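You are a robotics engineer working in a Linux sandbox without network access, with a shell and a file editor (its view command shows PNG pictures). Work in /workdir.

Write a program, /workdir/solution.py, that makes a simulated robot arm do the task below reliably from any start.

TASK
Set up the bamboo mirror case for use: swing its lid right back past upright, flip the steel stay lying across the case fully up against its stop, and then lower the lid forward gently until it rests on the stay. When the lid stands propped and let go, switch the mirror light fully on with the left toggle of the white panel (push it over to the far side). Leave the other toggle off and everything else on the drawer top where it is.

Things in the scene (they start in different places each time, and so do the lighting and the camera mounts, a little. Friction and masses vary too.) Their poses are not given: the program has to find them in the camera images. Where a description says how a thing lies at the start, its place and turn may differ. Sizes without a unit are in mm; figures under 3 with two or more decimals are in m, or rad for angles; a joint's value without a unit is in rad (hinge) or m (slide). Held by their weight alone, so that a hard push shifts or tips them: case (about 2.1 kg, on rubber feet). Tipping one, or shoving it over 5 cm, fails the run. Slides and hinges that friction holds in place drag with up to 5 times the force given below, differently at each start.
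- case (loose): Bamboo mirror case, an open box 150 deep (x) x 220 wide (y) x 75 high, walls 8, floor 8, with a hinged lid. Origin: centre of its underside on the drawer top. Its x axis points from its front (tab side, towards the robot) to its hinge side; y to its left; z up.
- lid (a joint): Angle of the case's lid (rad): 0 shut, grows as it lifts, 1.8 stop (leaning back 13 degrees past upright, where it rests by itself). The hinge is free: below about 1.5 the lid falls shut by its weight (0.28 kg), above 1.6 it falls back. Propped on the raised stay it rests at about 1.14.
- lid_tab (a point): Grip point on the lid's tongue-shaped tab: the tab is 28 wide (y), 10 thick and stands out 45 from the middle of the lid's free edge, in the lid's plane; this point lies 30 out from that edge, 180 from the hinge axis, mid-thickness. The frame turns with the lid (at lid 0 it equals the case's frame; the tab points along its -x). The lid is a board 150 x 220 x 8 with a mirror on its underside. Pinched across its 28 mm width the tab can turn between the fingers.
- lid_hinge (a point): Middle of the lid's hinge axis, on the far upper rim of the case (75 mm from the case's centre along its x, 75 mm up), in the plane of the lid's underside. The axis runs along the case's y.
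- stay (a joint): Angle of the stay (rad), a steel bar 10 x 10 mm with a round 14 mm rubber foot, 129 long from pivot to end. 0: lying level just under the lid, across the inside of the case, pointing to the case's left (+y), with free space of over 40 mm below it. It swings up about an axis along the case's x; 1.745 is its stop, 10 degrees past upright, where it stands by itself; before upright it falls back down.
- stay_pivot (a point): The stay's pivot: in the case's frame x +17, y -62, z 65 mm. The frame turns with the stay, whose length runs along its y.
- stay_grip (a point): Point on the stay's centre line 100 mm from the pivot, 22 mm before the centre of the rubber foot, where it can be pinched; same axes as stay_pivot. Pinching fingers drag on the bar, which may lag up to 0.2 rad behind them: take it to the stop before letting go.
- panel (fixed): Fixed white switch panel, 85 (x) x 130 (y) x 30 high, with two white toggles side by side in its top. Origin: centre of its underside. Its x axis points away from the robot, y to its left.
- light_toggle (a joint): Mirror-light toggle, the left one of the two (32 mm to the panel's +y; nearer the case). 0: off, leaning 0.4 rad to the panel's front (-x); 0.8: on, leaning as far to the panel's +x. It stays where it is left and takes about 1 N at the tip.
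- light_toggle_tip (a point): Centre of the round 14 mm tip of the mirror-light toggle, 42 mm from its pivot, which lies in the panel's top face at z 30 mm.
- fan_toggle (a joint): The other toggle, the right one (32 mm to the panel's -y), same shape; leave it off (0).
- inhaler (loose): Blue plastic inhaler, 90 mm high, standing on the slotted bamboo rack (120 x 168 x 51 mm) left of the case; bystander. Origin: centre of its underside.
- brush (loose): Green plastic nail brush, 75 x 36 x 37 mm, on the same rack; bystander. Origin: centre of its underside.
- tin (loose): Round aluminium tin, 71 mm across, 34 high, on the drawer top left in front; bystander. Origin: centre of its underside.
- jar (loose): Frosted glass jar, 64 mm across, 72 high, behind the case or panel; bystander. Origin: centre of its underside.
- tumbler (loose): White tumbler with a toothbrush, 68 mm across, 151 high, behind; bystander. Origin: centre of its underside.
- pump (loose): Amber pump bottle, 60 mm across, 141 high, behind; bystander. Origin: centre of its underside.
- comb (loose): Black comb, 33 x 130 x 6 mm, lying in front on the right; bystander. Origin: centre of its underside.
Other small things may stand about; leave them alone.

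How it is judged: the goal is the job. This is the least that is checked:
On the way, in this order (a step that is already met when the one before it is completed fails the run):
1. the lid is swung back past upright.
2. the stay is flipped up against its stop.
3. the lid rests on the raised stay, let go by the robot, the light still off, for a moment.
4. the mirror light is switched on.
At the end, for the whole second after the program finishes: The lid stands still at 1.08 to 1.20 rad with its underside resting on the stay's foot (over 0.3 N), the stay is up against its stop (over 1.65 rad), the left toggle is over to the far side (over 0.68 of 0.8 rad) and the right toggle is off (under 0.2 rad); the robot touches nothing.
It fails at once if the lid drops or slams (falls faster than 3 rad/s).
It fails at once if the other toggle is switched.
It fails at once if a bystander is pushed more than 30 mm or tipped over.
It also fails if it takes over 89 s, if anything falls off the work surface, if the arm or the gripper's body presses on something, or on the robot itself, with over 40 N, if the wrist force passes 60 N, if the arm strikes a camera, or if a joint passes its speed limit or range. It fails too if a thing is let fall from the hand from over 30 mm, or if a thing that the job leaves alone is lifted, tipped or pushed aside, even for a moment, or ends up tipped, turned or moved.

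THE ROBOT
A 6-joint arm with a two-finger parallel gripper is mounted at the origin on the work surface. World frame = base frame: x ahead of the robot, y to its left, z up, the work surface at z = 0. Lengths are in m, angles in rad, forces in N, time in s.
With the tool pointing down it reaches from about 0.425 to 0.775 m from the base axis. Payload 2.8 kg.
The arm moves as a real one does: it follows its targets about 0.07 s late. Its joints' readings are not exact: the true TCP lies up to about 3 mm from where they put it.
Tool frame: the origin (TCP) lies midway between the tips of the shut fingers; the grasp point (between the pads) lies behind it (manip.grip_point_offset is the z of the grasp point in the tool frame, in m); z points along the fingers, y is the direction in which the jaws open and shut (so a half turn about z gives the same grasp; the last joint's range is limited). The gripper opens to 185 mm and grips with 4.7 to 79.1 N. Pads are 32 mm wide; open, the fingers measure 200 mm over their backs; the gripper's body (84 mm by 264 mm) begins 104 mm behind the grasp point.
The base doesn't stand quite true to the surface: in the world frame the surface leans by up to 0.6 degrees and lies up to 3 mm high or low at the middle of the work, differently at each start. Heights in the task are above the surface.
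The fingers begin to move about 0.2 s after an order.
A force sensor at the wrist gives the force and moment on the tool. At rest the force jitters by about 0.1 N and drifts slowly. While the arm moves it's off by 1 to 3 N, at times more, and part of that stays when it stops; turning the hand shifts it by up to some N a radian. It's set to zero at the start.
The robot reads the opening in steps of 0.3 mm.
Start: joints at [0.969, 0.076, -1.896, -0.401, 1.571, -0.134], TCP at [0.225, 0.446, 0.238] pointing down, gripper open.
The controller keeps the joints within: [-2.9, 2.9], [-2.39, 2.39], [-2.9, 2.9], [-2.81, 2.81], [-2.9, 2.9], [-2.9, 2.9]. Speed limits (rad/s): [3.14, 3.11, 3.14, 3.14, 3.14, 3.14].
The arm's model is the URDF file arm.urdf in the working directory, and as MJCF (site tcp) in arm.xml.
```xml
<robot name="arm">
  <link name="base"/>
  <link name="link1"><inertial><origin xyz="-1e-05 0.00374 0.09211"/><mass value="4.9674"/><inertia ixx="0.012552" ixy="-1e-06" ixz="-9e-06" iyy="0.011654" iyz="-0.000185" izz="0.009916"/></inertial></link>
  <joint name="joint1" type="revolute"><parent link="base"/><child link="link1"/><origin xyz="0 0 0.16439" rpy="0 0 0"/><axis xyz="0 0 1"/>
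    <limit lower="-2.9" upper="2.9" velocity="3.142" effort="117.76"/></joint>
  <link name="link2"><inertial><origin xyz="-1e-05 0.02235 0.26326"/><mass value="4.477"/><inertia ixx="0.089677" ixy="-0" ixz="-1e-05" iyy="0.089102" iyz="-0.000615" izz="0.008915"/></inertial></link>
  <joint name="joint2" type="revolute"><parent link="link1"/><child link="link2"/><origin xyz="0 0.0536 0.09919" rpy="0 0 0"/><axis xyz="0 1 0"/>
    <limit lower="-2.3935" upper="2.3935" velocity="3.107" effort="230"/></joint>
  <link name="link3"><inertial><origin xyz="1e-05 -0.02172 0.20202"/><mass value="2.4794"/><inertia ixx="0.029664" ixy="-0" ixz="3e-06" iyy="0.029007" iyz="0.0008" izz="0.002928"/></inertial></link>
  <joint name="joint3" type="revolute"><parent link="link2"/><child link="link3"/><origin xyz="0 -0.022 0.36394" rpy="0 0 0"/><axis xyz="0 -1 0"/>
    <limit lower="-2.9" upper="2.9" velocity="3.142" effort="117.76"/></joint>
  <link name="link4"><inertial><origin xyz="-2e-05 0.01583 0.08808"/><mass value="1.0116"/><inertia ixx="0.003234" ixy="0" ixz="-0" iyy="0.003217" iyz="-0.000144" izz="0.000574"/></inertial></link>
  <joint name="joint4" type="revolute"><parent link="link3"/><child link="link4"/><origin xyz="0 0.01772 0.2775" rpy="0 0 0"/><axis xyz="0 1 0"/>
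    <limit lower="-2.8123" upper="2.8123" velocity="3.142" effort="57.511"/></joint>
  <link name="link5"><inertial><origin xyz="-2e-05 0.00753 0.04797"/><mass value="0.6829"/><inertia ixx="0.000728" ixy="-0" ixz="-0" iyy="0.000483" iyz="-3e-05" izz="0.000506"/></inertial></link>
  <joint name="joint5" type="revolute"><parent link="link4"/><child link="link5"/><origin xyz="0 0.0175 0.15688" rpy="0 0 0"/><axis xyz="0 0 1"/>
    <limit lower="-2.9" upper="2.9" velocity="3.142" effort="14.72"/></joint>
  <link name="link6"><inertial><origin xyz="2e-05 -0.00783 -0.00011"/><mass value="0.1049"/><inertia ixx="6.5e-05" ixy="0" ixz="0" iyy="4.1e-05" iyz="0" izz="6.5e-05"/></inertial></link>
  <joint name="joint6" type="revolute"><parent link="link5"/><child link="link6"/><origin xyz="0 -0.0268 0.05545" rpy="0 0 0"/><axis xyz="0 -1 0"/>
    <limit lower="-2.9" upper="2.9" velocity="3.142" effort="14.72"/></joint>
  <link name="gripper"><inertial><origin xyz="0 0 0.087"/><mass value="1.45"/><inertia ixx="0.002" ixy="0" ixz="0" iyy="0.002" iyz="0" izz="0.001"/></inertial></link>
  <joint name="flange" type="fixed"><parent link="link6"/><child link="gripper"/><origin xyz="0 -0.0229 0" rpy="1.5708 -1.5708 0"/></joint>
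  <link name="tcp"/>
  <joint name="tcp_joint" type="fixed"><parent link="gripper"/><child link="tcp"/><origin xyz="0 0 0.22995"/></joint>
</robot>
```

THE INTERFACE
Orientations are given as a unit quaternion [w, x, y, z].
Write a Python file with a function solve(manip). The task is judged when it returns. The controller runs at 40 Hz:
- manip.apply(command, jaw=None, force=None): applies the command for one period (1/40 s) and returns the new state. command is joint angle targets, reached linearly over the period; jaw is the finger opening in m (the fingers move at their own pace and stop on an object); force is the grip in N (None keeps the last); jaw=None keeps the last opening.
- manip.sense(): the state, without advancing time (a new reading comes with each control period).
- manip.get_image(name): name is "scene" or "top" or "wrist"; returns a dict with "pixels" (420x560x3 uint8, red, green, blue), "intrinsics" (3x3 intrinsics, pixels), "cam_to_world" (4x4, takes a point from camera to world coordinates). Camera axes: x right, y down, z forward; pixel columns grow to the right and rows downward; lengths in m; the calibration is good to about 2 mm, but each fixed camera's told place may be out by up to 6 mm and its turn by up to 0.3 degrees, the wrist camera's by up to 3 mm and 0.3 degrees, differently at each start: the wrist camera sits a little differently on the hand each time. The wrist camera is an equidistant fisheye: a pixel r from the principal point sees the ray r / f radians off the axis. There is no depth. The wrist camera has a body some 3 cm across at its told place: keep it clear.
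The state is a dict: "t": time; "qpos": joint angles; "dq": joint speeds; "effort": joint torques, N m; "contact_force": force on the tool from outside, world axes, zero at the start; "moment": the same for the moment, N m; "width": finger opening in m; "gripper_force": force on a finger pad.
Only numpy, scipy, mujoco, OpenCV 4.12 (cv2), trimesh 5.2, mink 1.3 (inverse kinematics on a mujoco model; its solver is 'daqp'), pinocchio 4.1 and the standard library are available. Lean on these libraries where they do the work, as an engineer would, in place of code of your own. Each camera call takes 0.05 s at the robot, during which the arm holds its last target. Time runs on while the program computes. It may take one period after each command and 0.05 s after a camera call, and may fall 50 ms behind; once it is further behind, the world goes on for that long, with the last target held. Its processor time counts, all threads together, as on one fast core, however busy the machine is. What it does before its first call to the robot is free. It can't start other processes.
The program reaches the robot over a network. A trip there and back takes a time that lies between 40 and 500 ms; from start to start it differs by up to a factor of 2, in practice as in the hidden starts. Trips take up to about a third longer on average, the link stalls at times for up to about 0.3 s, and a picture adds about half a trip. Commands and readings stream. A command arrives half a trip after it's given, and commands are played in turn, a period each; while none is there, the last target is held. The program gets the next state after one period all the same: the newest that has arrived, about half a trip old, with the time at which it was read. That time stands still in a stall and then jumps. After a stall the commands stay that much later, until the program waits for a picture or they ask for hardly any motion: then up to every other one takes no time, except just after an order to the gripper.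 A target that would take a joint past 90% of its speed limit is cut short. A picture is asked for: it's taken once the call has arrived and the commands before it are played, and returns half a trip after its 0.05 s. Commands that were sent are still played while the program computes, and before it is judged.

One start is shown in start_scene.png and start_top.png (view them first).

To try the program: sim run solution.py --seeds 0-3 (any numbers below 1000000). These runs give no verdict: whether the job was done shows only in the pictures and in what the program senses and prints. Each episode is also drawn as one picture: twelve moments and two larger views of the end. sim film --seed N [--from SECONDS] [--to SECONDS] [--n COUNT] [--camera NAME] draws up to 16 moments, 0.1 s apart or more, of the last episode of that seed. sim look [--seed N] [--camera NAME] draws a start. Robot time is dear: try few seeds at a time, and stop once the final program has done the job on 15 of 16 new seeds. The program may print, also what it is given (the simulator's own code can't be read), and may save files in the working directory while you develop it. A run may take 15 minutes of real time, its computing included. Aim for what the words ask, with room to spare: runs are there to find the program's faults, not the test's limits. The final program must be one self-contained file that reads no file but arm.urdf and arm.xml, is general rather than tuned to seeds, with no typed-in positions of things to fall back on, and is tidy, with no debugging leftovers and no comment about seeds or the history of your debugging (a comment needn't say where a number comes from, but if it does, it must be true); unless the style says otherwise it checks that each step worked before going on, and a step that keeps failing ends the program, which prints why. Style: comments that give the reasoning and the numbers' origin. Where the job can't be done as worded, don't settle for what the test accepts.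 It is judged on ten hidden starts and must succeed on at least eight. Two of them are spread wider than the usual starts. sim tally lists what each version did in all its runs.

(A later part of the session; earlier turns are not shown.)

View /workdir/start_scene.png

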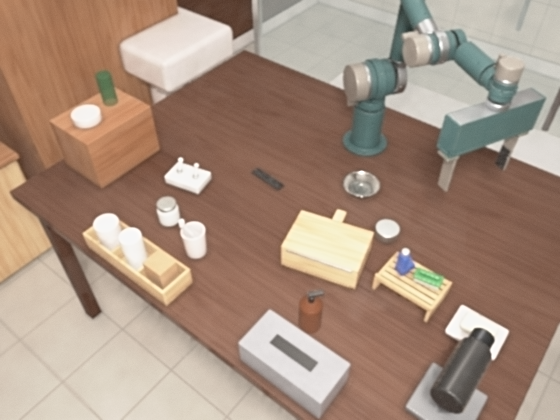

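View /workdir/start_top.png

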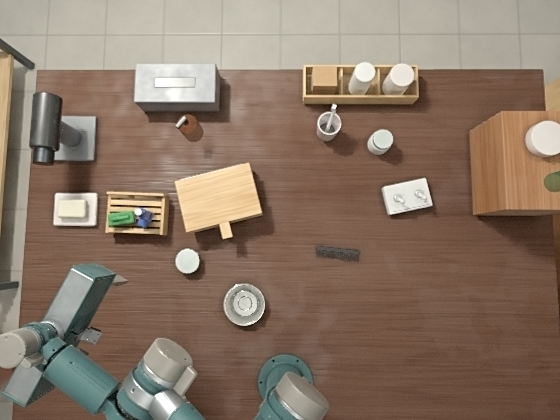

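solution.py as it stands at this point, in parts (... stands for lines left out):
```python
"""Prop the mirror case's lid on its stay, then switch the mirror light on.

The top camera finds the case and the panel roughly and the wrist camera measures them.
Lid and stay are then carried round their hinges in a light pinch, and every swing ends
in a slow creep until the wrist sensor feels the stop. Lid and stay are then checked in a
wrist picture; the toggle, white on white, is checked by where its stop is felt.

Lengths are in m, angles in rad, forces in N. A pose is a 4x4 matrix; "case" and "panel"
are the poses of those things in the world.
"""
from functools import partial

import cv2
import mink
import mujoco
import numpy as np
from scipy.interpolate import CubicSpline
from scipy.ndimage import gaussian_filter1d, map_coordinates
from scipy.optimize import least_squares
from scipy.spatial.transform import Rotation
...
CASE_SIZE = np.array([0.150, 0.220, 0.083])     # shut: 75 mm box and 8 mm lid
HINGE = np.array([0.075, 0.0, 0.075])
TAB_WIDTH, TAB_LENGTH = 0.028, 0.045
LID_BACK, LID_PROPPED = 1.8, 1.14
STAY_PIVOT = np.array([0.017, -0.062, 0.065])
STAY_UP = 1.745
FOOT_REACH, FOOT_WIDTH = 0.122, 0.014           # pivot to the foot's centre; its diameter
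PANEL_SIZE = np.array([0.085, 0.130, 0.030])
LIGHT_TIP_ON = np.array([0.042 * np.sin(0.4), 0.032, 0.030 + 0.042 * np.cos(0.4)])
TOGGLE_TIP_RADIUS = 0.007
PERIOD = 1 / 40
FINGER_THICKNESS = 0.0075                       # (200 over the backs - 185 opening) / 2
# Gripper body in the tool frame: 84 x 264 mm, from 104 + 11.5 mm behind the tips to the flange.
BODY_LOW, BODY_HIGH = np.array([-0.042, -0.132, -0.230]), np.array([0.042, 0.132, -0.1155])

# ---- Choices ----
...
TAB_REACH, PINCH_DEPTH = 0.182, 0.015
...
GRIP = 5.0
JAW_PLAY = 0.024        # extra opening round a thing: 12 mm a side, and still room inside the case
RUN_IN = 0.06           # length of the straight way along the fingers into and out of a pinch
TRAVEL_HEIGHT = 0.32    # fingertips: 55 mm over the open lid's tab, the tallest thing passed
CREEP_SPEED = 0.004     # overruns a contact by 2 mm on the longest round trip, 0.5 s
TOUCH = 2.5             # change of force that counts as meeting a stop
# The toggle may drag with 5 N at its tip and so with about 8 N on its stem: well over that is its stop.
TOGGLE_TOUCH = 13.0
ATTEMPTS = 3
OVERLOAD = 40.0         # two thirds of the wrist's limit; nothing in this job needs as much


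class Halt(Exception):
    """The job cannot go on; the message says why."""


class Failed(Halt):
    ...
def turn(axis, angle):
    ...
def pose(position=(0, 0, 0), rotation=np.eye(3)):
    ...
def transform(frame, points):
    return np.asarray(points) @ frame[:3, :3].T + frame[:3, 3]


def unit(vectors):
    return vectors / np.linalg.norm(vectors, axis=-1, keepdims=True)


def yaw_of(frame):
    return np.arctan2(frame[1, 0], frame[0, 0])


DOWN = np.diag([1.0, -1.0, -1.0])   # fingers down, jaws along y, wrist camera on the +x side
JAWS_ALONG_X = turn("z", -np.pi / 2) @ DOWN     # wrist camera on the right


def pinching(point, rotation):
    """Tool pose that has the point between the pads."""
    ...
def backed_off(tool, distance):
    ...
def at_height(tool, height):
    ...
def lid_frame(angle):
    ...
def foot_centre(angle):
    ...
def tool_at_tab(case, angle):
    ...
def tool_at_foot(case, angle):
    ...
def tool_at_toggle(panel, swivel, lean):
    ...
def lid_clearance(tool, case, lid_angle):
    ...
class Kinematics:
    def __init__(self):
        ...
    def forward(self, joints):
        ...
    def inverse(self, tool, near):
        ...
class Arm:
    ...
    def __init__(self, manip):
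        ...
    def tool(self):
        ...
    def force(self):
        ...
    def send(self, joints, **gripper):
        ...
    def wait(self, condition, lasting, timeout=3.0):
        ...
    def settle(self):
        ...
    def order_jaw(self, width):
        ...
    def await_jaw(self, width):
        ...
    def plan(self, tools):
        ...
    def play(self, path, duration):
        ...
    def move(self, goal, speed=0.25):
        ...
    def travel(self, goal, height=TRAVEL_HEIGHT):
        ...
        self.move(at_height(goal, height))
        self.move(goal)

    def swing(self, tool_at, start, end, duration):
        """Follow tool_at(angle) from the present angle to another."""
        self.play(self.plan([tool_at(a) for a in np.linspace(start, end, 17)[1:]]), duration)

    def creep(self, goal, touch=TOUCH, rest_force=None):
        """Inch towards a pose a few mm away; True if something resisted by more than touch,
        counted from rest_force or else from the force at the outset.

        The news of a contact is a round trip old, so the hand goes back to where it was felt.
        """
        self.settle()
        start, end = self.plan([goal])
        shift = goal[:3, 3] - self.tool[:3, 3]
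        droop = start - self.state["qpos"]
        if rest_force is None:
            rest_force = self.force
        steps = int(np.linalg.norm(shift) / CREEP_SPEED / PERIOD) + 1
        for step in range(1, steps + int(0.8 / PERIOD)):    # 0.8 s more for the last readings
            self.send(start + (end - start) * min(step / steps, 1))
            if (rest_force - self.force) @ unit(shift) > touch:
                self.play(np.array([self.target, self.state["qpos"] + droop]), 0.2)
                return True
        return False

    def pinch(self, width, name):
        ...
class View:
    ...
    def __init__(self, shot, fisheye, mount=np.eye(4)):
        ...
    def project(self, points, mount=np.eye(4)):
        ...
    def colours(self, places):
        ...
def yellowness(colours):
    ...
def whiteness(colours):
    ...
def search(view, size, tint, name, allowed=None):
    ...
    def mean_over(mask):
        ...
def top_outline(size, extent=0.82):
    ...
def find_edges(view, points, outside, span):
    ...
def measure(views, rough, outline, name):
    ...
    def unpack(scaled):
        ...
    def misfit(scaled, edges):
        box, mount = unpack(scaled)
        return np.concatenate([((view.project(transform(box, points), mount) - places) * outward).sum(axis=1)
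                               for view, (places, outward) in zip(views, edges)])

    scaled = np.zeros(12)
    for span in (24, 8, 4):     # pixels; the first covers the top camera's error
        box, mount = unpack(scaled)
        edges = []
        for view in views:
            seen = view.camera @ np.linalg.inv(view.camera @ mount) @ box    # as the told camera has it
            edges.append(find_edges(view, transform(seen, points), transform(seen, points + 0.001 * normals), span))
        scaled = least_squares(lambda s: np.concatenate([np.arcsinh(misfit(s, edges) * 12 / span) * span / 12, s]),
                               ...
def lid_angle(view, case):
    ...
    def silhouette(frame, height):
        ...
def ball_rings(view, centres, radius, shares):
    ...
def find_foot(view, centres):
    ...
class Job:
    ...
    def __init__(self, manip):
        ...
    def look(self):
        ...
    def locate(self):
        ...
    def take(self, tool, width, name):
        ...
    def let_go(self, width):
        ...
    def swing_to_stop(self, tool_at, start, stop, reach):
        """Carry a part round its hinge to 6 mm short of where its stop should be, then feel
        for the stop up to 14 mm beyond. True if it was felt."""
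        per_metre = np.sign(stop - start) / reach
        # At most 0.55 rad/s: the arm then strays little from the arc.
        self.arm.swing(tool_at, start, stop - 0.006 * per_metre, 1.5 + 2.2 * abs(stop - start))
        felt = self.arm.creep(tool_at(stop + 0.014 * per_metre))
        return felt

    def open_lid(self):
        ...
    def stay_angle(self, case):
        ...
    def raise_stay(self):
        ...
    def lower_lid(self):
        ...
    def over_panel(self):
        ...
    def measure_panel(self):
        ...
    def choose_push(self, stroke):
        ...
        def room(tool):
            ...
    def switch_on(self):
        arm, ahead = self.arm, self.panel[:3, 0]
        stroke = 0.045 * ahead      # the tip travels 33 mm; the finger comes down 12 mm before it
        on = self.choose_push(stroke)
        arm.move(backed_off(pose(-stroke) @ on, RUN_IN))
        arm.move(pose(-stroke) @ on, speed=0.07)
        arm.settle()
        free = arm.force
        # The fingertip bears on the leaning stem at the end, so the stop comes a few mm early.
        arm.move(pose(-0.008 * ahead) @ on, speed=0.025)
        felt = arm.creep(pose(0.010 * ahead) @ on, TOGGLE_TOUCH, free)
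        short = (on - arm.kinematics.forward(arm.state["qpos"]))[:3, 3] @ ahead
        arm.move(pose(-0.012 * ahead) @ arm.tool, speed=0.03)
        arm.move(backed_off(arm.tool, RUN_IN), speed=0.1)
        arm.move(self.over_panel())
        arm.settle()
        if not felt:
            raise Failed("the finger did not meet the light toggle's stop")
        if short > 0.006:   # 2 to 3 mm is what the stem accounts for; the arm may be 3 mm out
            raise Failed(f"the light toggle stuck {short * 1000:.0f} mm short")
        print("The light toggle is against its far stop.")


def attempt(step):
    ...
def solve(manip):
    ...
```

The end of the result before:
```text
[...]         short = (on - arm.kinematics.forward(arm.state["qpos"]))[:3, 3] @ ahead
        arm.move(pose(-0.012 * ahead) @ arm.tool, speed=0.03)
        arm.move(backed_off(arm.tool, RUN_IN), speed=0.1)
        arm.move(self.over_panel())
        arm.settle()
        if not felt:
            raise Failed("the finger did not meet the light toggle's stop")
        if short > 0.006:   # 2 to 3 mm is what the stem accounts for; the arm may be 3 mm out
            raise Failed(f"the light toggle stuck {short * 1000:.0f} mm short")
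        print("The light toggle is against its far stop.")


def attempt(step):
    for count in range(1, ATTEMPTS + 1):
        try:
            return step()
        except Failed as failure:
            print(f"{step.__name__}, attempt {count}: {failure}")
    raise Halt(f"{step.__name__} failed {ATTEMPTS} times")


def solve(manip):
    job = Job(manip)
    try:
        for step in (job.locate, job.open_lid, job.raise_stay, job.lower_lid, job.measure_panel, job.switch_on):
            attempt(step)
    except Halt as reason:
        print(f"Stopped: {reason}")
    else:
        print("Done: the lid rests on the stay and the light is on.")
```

```bash
cd /workdir; python3 - <<'E'
s=open('solution.py').read()
def rep(a,b):
    global s
    assert s.count(a)==1,a
    s=s.replace(a,b)
rep('''def yaw_of(frame):
    return np.arctan2(frame[1, 0], frame[0, 0])


''','')
rep("        felt = self.arm.creep(tool_at(stop + 0.014 * per_metre))\n        return felt\n","        return self.arm.creep(tool_at(stop + 0.014 * per_metre))\n")
rep("        scaled = least_squares(","        # arcsinh plays down false edges; the scaled unknowns themselves serve as the prior.\n        scaled = least_squares(")
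rep("Lid and stay are then checked in a\nwrist","Both are afterwards checked in a\nwrist")
rep("np.cos(0.4)])\n","np.cos(0.4)])  # 42 mm, leaning 0.4\n")
open('solution.py','w').write(s)
E
sim run solution.py --seeds 100-107 2>&1 | tee dev/a.txt
```

```text
seed 100: ran (56.79 s, 1.16 s of it while the program computed)
  peaks (forces smoothed over 0.04 s; joint_speed as a share of its limit): {'wrist_N': 20.59, 'joint_speed': 0.5}
  printed:
    The lid is back, seen at 1.80 rad.
    The stay is up, seen at 1.73 rad.
    The lid is propped, seen at 1.14 rad.
    The light toggle is against its far stop.
    Done: the lid rests on the stay and the light is on.
seed 101: ran (56.75 s, 1.12 s of it while the program computed)
  peaks (forces smoothed over 0.04 s; joint_speed as a share of its limit): {'wrist_N': 18.22, 'joint_speed': 0.5}
  printed:
    The lid is back, seen at 1.78 rad.
    The stay is up, seen at 1.74 rad.
    The lid is propped, seen at 1.13 rad.
    The light toggle is against its far stop.
    Done: the lid rests on the stay and the light is on.
seed 102: ran (54.18 s, 1.09 s of it while the program computed)
  peaks (forces smoothed over 0.04 s; joint_speed as a share of its limit): {'wrist_N': 18.28, 'joint_speed': 0.5}
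  printed:
    The lid is back, seen at 1.79 rad.
    The stay is up, seen at 1.74 rad.
    The lid is propped, seen at 1.12 rad.
    The light toggle is against its far stop.
    Done: the lid rests on the stay and the light is on.
seed 103: ran (56.06 s, 1.11 s of it while the program computed)
  peaks (forces smoothed over 0.04 s; joint_speed as a share of its limit): {'wrist_N': 18.03, 'joint_speed': 0.5}
  printed:
    The lid is back, seen at 1.78 rad.
    The stay is up, seen at 1.73 rad.
    The lid is propped, seen at 1.12 rad.
    The light toggle is against its far stop.
    Done: the lid rests on the stay and the light is on.
seed 104: ran (58.65 s, 1.19 s of it while the program computed)
  peaks (forces smoothed over 0.04 s; joint_speed as a share of its limit): {'wrist_N': 30.97, 'joint_speed': 0.5}
  printed:
    The lid is back, seen at 1.80 rad.
    The stay is up, seen at 1.75 rad.
    The lid is propped, seen at 1.15 rad.
    The light toggle is against its far stop.
    Done: the lid rests on the stay and the light is on.
seed 105: ran (56.91 s, 1.07 s of it while the program computed)
  peaks (forces smoothed over 0.04 s; joint_speed as a share of its limit): {'wrist_N': 18.86, 'joint_speed': 0.5}
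  printed:
    The lid is back, seen at 1.80 rad.
    The stay is up, seen at 1.74 rad.
    The lid is propped, seen at 1.12 rad.
    The light toggle is against its far stop.
    Done: the lid rests on the stay and the light is on.
seed 106: ran (58.22 s, 1.12 s of it while the program computed)
  peaks (forces smoothed over 0.04 s; joint_speed as a share of its limit): {'wrist_N': 24.04, 'joint_speed': 0.5}
  printed:
    The lid is back, seen at 1.78 rad.
    The stay is up, seen at 1.73 rad.
    The lid is propped, seen at 1.12 rad.
    The light toggle is against its far stop.
    Done: the lid rests on the stay and the light is on.
seed 107: ran (57.02 s, 1.15 s of it while the program computed)
  peaks (forces smoothed over 0.04 s; joint_speed as a share of its limit): {'wrist_N': 19.91, 'joint_speed': 0.5}
  printed:
    The lid is back, seen at 1.80 rad.
    The stay is up, seen at 1.72 rad.
    The lid is propped, seen at 1.12 rad.
    The light toggle is against its far stop.
    Done: the lid rests on the stay and the light is on.
seed 100 drawn, picture: /workdir/pics/film_19_100.png
seed 101 drawn, picture: /workdir/pics/film_19_101.png
seed 102 drawn, picture: /workdir/pics/film_19_102.png
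seed 103 drawn, picture: /workdir/pics/film_19_103.png
seed 104 drawn, picture: /workdir/pics/film_19_104.png
seed 105 drawn, picture: /workdir/pics/film_19_105.png
seed 106 drawn, picture: /workdir/pics/film_19_106.png
seed 107 drawn, picture: /workdir/pics/film_19_107.png
8 run
```

```bash
cd /workdir; rm -f dev/rec_*; (cat solution.py; echo; echo "def yaw_of(f): return np.arctan2(f[1,0],f[0,0])"; cat dev/wrap.py) > dev/run.py; sim run dev/run.py --seeds 104 | grep -E "peaks|rec"; python3 - <<'E'
import sys,pickle,glob; sys.path.insert(0,'dev')
from p1 import *
np.set_printoptions(precision=1,suppress=True)
r=pickle.load(open(glob.glob('dev/rec_*')[0],'rb')); K=Kinematics(); C=np.linalg.inv(r['panel'])
F=np.array([np.linalg.norm(s['contact_force']) for q,k,s in r['log']]); i=F.argmax()
print('before toggle',F[:i-250].max())
for q,k,s in r['log'][i-50:i+16:3]: print(s['t'],(C@K.forward(q))[:3,3]*1000,(C@K.forward(s['qpos']))[:3,3]*1000,C[:3,:3]@s['contact_force'])
E
cat > dev/ends.py <<'E'
import sys,glob,cv2,numpy as np,os
o=[]
for s in range(int(sys.argv[1]),int(sys.argv[2])+1):
    im=cv2.imread(max(glob.glob(f'pics/film_*_{s}.png'),key=os.path.getmtime))
    w=cv2.resize(im[815:935,245:345],(280,336),interpolation=cv2.INTER_CUBIC); cv2.putText(w,str(s),(5,25),0,.8,(0,255,255),2)
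    o.append(np.hstack([w,im[720:1056,600:]]))
cv2.imwrite(sys.argv[3],np.vstack([np.hstack(o[i:i+2]) for i in range(0,len(o),2)]))
E
python3 dev/ends.py 100 107 m.png
```

View /workdir/m.png

```text
  peaks (forces smoothed over 0.04 s; joint_speed as a share of its limit): {'wrist_N': 30.93, 'joint_speed': 0.5}
    rec 564812 case (array([0.523, 0.149, 0.003]), np.float64(-0.25))
before toggle 10.461223522099775
53.725 [-1.  32.  57.5] [-2.5 32.2 57.1] [-6.8 -0.3  3.4]
53.7667 [-0.7 32.  57.5] [-2.4 32.2 57.1] [-7.1 -0.1  3.7]
53.7667 [-0.4 32.  57.5] [-2.4 32.2 57.1] [-7.1 -0.1  3.7]
53.7667 [-0.1 32.  57.5] [-2.4 32.2 57.1] [-7.1 -0.1  3.7]
54.025 [ 0.2 32.  57.5] [-1.5 32.3 56.9] [-6.7 -0.3  3. ]
54.1 [ 0.5 32.  57.5] [-1.4 32.3 56.9] [-6.7 -0.4  3.1]
54.1667 [ 0.8 32.  57.5] [-1.3 32.3 56.9] [-7.1 -0.4  2.8]
54.25 [ 1.1 32.  57.5] [-1.  32.3 56.8] [-6.8 -0.3  2.6]
54.325 [ 1.4 32.  57.5] [-0.8 32.3 56.8] [-6.7 -0.5  2.5]
54.4 [ 1.7 32.  57.5] [-0.5 32.2 56.7] [-7.4  0.   2.9]
54.4583 [ 2.  32.  57.5] [-0.4 32.2 56.6] [-9.1  0.2  4.5]
54.55 [ 2.3 32.  57.5] [-0.3 32.2 56.5] [-11.8   0.2   6.6]
54.625 [ 2.6 32.  57.5] [-0.2 32.2 56.5] [-14.2   0.4   8.4]
54.6917 [ 1.9 32.  57.3] [-0.1 32.2 56.4] [-16.5   0.7  10. ]
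54.7667 [ 0.6 32.  56.8] [-0.  32.2 56.3] [-19.3   1.   12.2]
54.85 [-0.1 32.  56.6] [ 0.1 32.2 56.3] [-22.    1.4  14.4]
54.925 [-1.1 32.  56.6] [ 0.2 32.2 56.2] [-24.7   1.4  16.5]
55.0 [-3.8 32.  56.6] [ 0.2 32.1 56.2] [-26.2   1.7  18. ]
55.075 [-7.3 32.  56.6] [ 0.2 32.1 56.2] [-26.2   1.8  18. ]
55.15 [-10.3  32.   56.6] [ 0.2 32.1 56.2] [-26.1   2.2  17.8]
55.225 [-12.   32.   56.6] [ 0.2 32.1 56.2] [-25.3   2.   18.3]
55.3 [-12.2  32.   57.6] [-0.2 32.2 56.1] [-13.9  -0.1  17.1]
```

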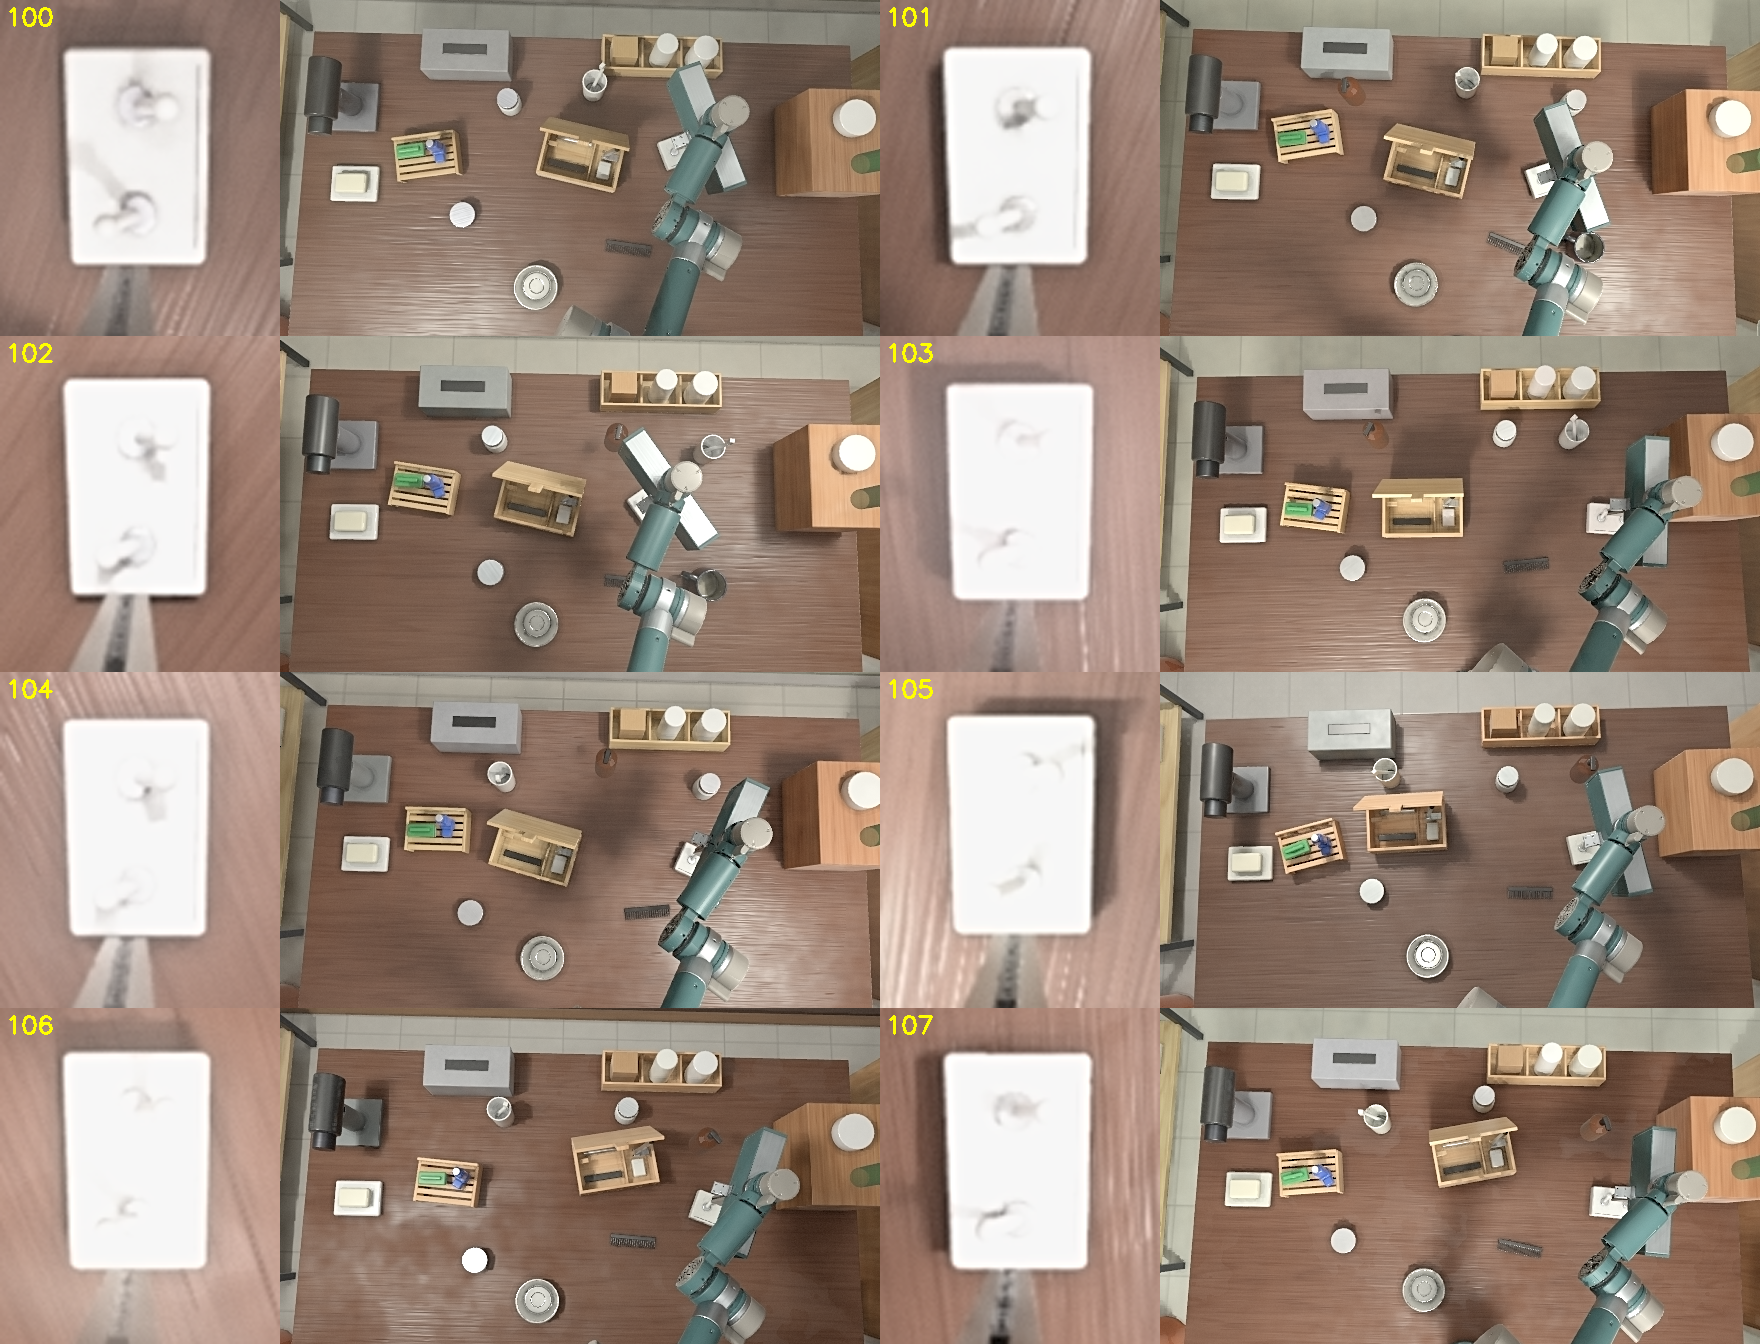

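```bash
cd /workdir; python3 - <<'E'
s=open('solution.py').read()
def rep(a,b):
    global s
    assert s.count(a)==1,a
    s=s.replace(a,b)
rep("TOGGLE_TOUCH = 13.0\n","TOGGLE_TOUCH = 13.0\nTOGGLE_SPEED = 0.002    # no pad slips at the toggle's stop: overrunning it was measured at 11 N a mm\n")
rep("touch=TOUCH, rest_force=None):","speed=CREEP_SPEED, touch=TOUCH, rest_force=None):")
rep("/ CREEP_SPEED / PERIOD","/ speed / PERIOD")
rep("@ on, TOGGLE_TOUCH, free)","@ on, TOGGLE_SPEED, TOGGLE_TOUCH, free)")
open('solution.py','w').write(s)
E
sim run solution.py --seeds 200-207 2>&1 | grep -v -E "drawn|printed"; python3 dev/ends.py 200 207 m.png
```

View /workdir/m.png

```text
seed 200: ran (58.76 s, 1.11 s of it while the program computed)
  peaks (forces smoothed over 0.04 s; joint_speed as a share of its limit): {'wrist_N': 19.4, 'joint_speed': 0.5}
    The lid is back, seen at 1.79 rad.
    The stay is up, seen at 1.73 rad.
    The lid is propped, seen at 1.13 rad.
    The light toggle is against its far stop.
    Done: the lid rests on the stay and the light is on.
seed 201: ran (58.74 s, 1.08 s of it while the program computed)
  peaks (forces smoothed over 0.04 s; joint_speed as a share of its limit): {'wrist_N': 19.0, 'joint_speed': 0.5}
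    The lid is back, seen at 1.79 rad.
    The stay is up, seen at 1.72 rad.
    The lid is propped, seen at 1.13 rad.
    The light toggle is against its far stop.
    Done: the lid rests on the stay and the light is on.
seed 202: ran (57.33 s, 1.06 s of it while the program computed)
  peaks (forces smoothed over 0.04 s; joint_speed as a share of its limit): {'wrist_N': 16.82, 'joint_speed': 0.5}
    The lid is back, seen at 1.79 rad.
    The stay is up, seen at 1.73 rad.
    The lid is propped, seen at 1.11 rad.
    The light toggle is against its far stop.
    Done: the lid rests on the stay and the light is on.
seed 203: ran (57.7 s, 1.08 s of it while the program computed)
  peaks (forces smoothed over 0.04 s; joint_speed as a share of its limit): {'wrist_N': 22.51, 'joint_speed': 0.5}
    The lid is back, seen at 1.79 rad.
    The stay is up, seen at 1.74 rad.
    The lid is propped, seen at 1.13 rad.
    The light toggle is against its far stop.
    Done: the lid rests on the stay and the light is on.
seed 204: ran (57.54 s, 1.11 s of it while the program computed)
  peaks (forces smoothed over 0.04 s; joint_speed as a share of its limit): {'wrist_N': 17.51, 'joint_speed': 0.5}
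    The lid is back, seen at 1.80 rad.
    The stay is up, seen at 1.74 rad.
    The lid is propped, seen at 1.14 rad.
    The light toggle is against its far stop.
    Done: the lid rests on the stay and the light is on.
seed 205: ran (59.73 s, 1.1 s of it while the program computed)
  peaks (forces smoothed over 0.04 s; joint_speed as a share of its limit): {'wrist_N': 19.01, 'joint_speed': 0.5}
    The lid is back, seen at 1.78 rad.
    The stay is up, seen at 1.74 rad.
    The lid is propped, seen at 1.12 rad.
    The light toggle is against its far stop.
    Done: the lid rests on the stay and the light is on.
seed 206: ran (57.23 s, 1.1 s of it while the program computed)
  peaks (forces smoothed over 0.04 s; joint_speed as a share of its limit): {'wrist_N': 16.5, 'joint_speed': 0.5}
    The lid is back, seen at 1.79 rad.
    The stay is up, seen at 1.73 rad.
    The lid is propped, seen at 1.12 rad.
    The light toggle is against its far stop.
    Done: the lid rests on the stay and the light is on.
seed 207: ran (56.94 s, 1.07 s of it while the program computed)
  peaks (forces smoothed over 0.04 s; joint_speed as a share of its limit): {'wrist_N': 19.81, 'joint_speed': 0.5}
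    The lid is back, seen at 1.80 rad.
    The stay is up, seen at 1.73 rad.
    The lid is propped, seen at 1.12 rad.
    The light toggle is against its far stop.
    Done: the lid rests on the stay and the light is on.
8 run
```

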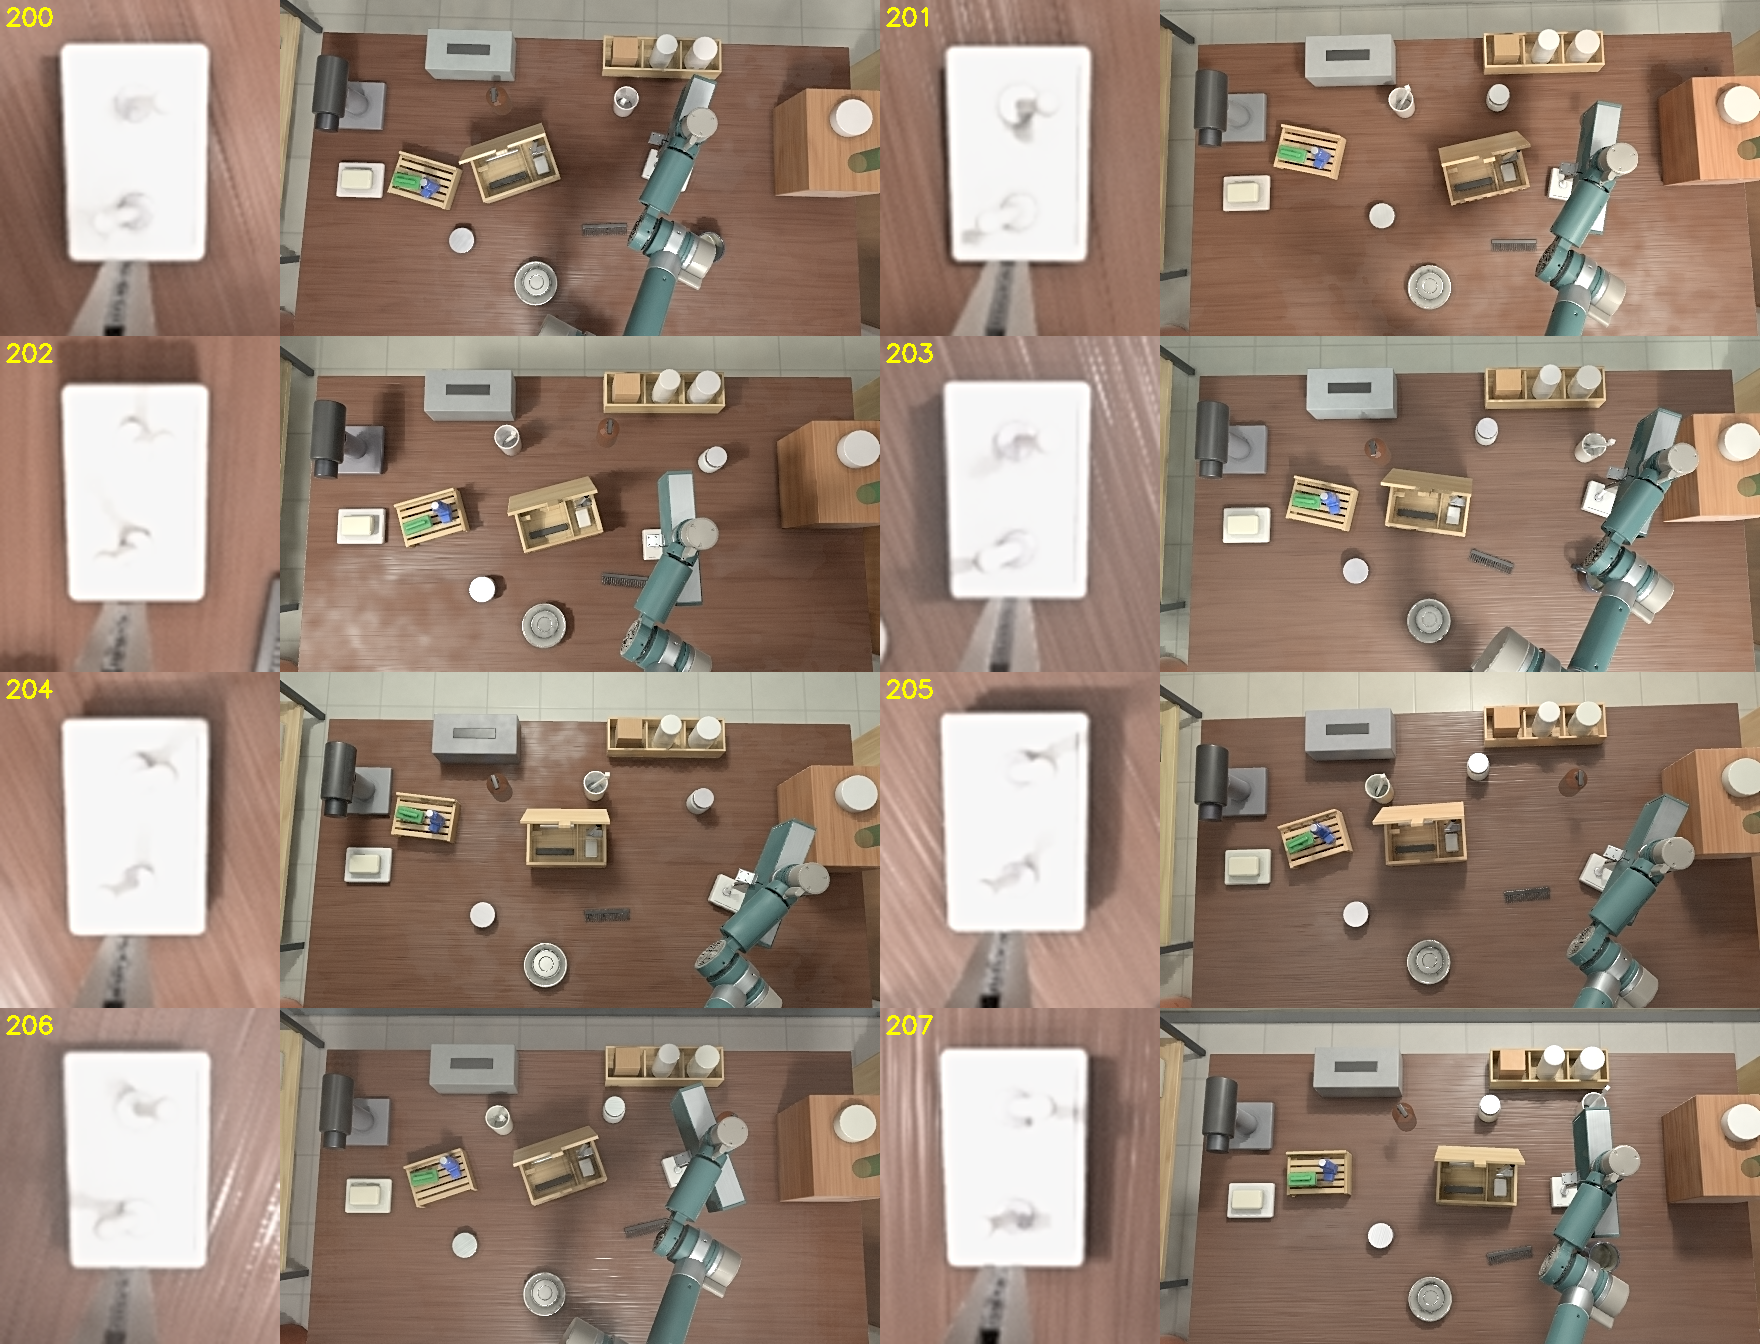

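```bash
cd /workdir; sim run solution.py --seeds 208-215 2>&1 | grep -v -E "drawn|printed"; python3 dev/ends.py 208 215 m.png
for s in $(seq 200 215); do cp $(sim look --seed $s --camera top | awk '{print $2}') dev/start_$s.png; done
python3 - <<'E'
import glob,cv2,numpy as np,os
o=[]
for s in range(200,216):
    e=cv2.imread(max(glob.glob(f'pics/film_*_{s}.png'),key=os.path.getmtime),0)[675:,600:]
    e=cv2.resize(e,(560,420),interpolation=cv2.INTER_AREA); a=cv2.imread(f'dev/start_{s}.png',0)
    _,W=cv2.findTransformECC(a,e,np.eye(2,3,dtype='f'),cv2.MOTION_AFFINE); e=cv2.warpAffine(e,W,(560,420),flags=cv2.INTER_LINEAR|cv2.WARP_INVERSE_MAP)
    o.append(np.dstack([e,e,a])[40:340,70:510])
cv2.imwrite('m0.png',np.vstack([np.hstack(o[i:i+4]) for i in range(0,16,4)]))
E
sim tally
```

View /workdir/m.png

View /workdir/m0.png

```text
seed 208: ran (59.78 s, 1.11 s of it while the program computed)
  peaks (forces smoothed over 0.04 s; joint_speed as a share of its limit): {'wrist_N': 15.72, 'joint_speed': 0.5}
    The lid is back, seen at 1.79 rad.
    The stay is up, seen at 1.73 rad.
    The lid is propped, seen at 1.13 rad.
    The light toggle is against its far stop.
    Done: the lid rests on the stay and the light is on.
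seed 209: ran (58.15 s, 1.12 s of it while the program computed)
  peaks (forces smoothed over 0.04 s; joint_speed as a share of its limit): {'wrist_N': 15.35, 'joint_speed': 0.5}
    The lid is back, seen at 1.79 rad.
    The stay is up, seen at 1.73 rad.
    The lid is propped, seen at 1.13 rad.
    The light toggle is against its far stop.
    Done: the lid rests on the stay and the light is on.
seed 210: ran (58.03 s, 1.14 s of it while the program computed)
  peaks (forces smoothed over 0.04 s; joint_speed as a share of its limit): {'wrist_N': 16.19, 'joint_speed': 0.5}
    The lid is back, seen at 1.79 rad.
    The stay is up, seen at 1.74 rad.
    The lid is propped, seen at 1.14 rad.
    The light toggle is against its far stop.
    Done: the lid rests on the stay and the light is on.
seed 211: ran (57.58 s, 1.1 s of it while the program computed)
  peaks (forces smoothed over 0.04 s; joint_speed as a share of its limit): {'wrist_N': 16.09, 'joint_speed': 0.5}
    The lid is back, seen at 1.79 rad.
    The stay is up, seen at 1.74 rad.
    The lid is propped, seen at 1.12 rad.
    The light toggle is against its far stop.
    Done: the lid rests on the stay and the light is on.
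seed 212: ran (58.94 s, 1.12 s of it while the program computed)
  peaks (forces smoothed over 0.04 s; joint_speed as a share of its limit): {'wrist_N': 16.54, 'joint_speed': 0.5}
    The lid is back, seen at 1.78 rad.
    The stay is up, seen at 1.74 rad.
    The lid is propped, seen at 1.13 rad.
    The light toggle is against its far stop.
    Done: the lid rests on the stay and the light is on.
seed 213: ran (58.32 s, 1.14 s of it while the program computed)
  peaks (forces smoothed over 0.04 s; joint_speed as a share of its limit): {'wrist_N': 16.6, 'joint_speed': 0.5}
    The lid is back, seen at 1.78 rad.
    The stay is up, seen at 1.73 rad.
    The lid is propped, seen at 1.11 rad.
    The light toggle is against its far stop.
    Done: the lid rests on the stay and the light is on.
seed 214: ran (57.19 s, 1.23 s of it while the program computed)
  peaks (forces smoothed over 0.04 s; joint_speed as a share of its limit): {'wrist_N': 17.76, 'joint_speed': 0.5}
    The lid is back, seen at 1.79 rad.
    The stay is up, seen at 1.74 rad.
    The lid is propped, seen at 1.12 rad.
    The light toggle is against its far stop.
    Done: the lid rests on the stay and the light is on.
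seed 215: ran (58.29 s, 1.11 s of it while the program computed)
  peaks (forces smoothed over 0.04 s; joint_speed as a share of its limit): {'wrist_N': 16.34, 'joint_speed': 0.5}
    The lid is back, seen at 1.80 rad.
    The stay is up, seen at 1.73 rad.
    The lid is propped, seen at 1.13 rad.
    The light toggle is against its far stop.
    Done: the lid rests on the stay and the light is on.
8 run
version 1, dev/probe.py: 1 runs, on seeds 0; peak wrist force 0 N, highest fall 0 mm, largest shift of a thing to be left alone 0 mm
version 2, dev/run.py: 1 runs, on seeds 0; peak wrist force 8 N, highest fall 0 mm, largest shift of a thing to be left alone 0 mm
version 3, dev/run.py: 2 runs, on seeds 0-1; peak wrist force 13 N, highest fall 0 mm, largest shift of a thing to be left alone 0 mm
version 4, dev/run.py: 3 runs, on seeds 5-6,25; peak wrist force 27 N, highest fall 0 mm, largest shift of a thing to be left alone 0 mm
version 5, dev/run.py: 4 runs, on seeds 0,6,9,29; peak wrist force 21 N, highest fall 0 mm, largest shift of a thing to be left alone 0 mm
version 6, solution.py: 8 runs, on seeds 100-107; peak wrist force 31 N, highest fall 0 mm, largest shift of a thing to be left alone 0 mm
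version 7, dev/run.py: 1 runs, on seeds 104; peak wrist force 31 N, highest fall 0 mm, largest shift of a thing to be left alone 0 mm
version 8, solution.py as it stands: 16 runs, on seeds 200-215; peak wrist force 22 N, highest fall 0 mm, largest shift of a thing to be left alone 0 mm
```

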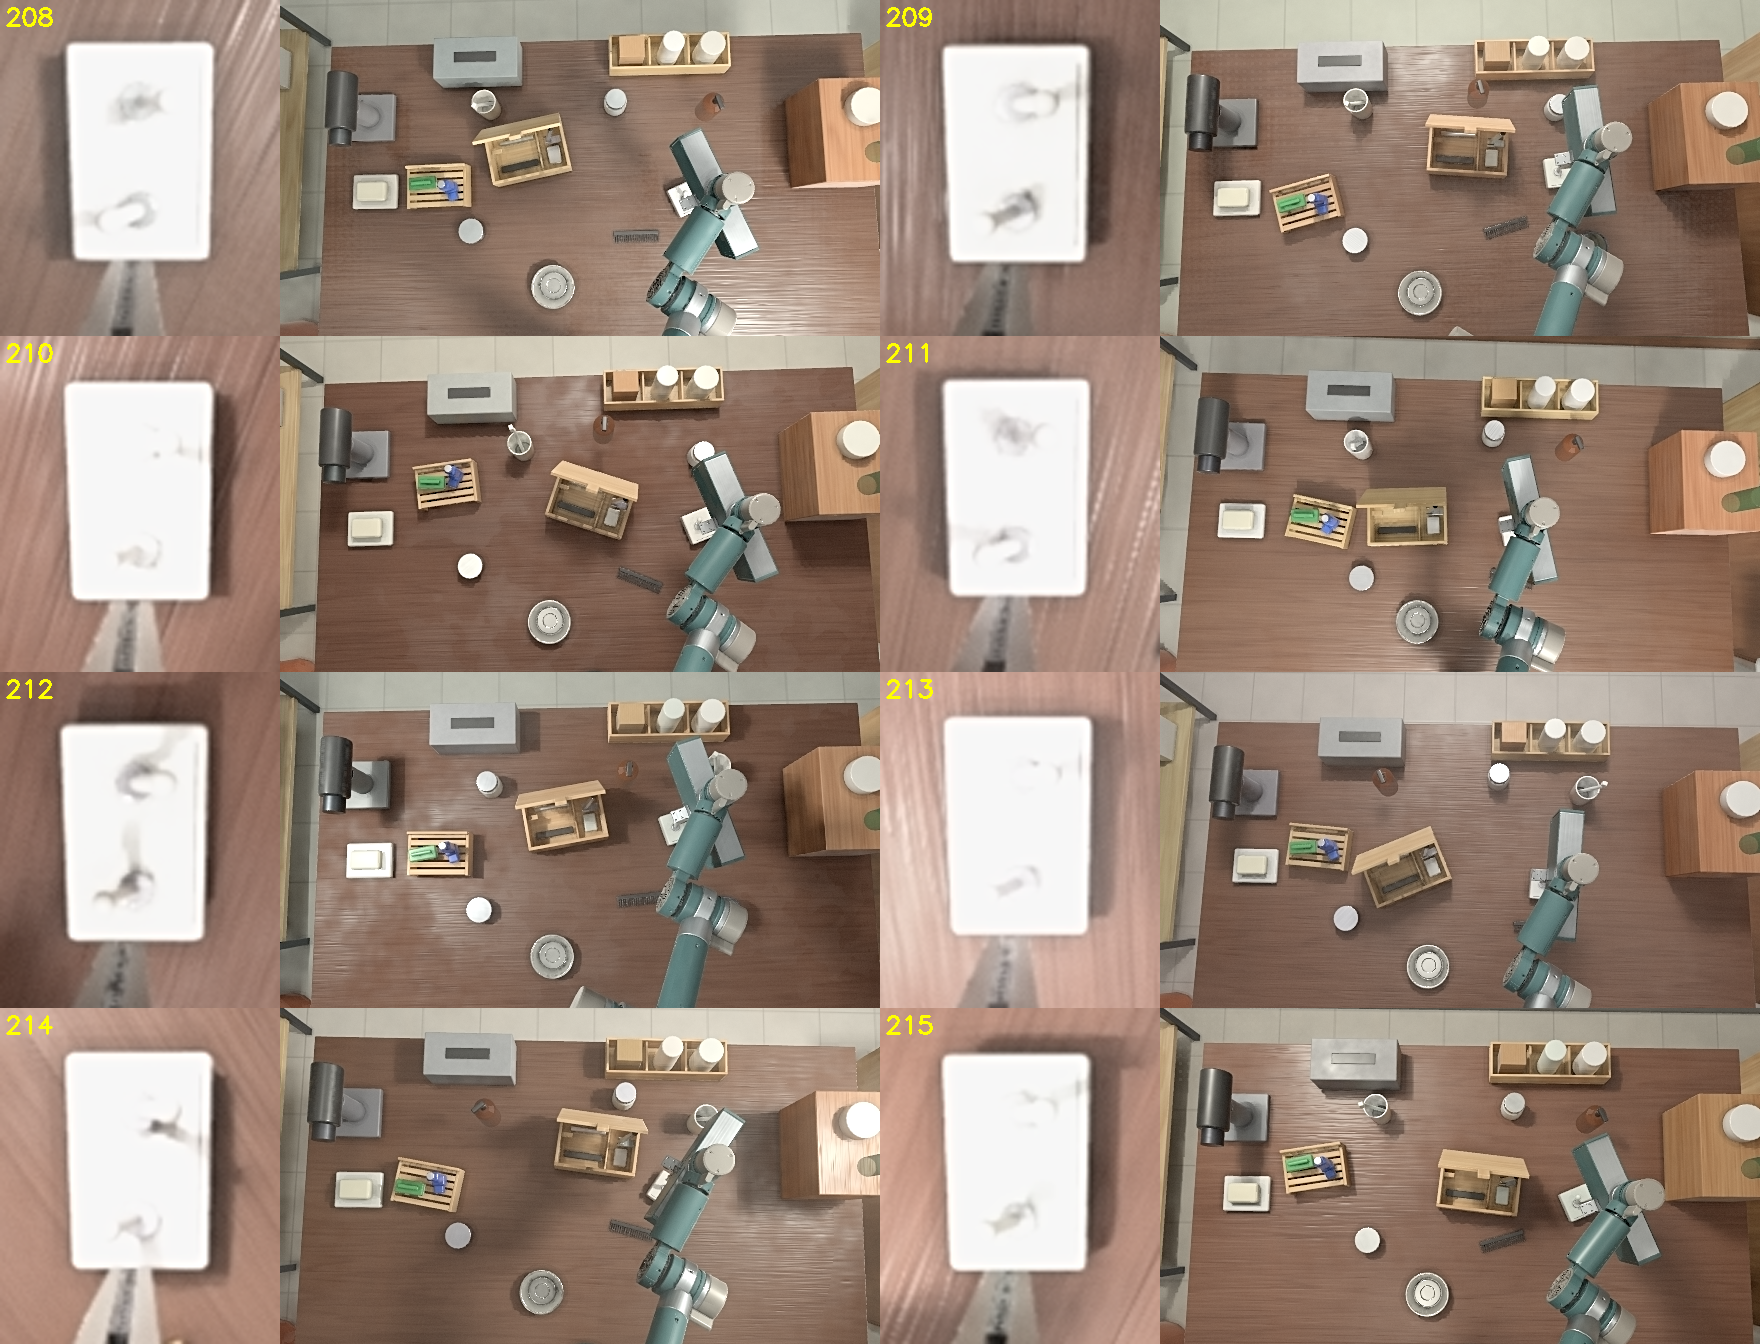

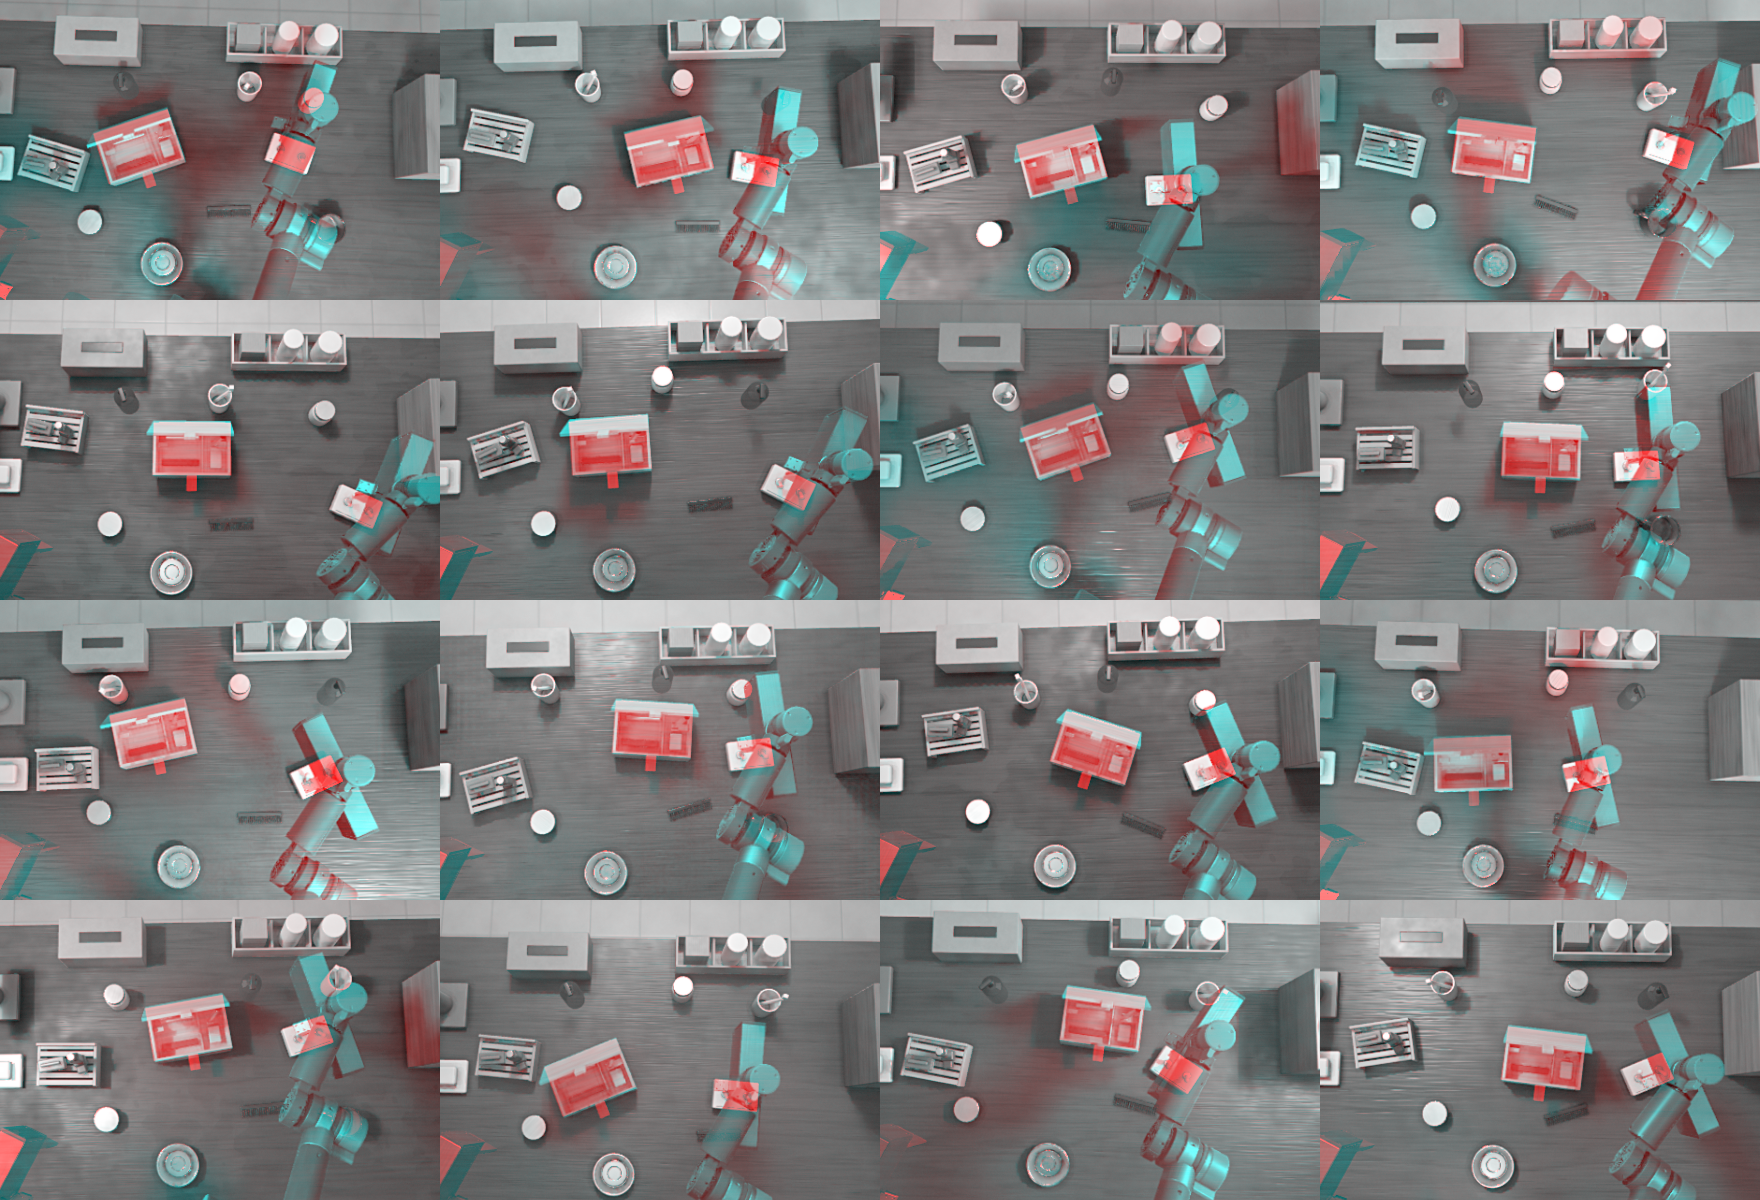

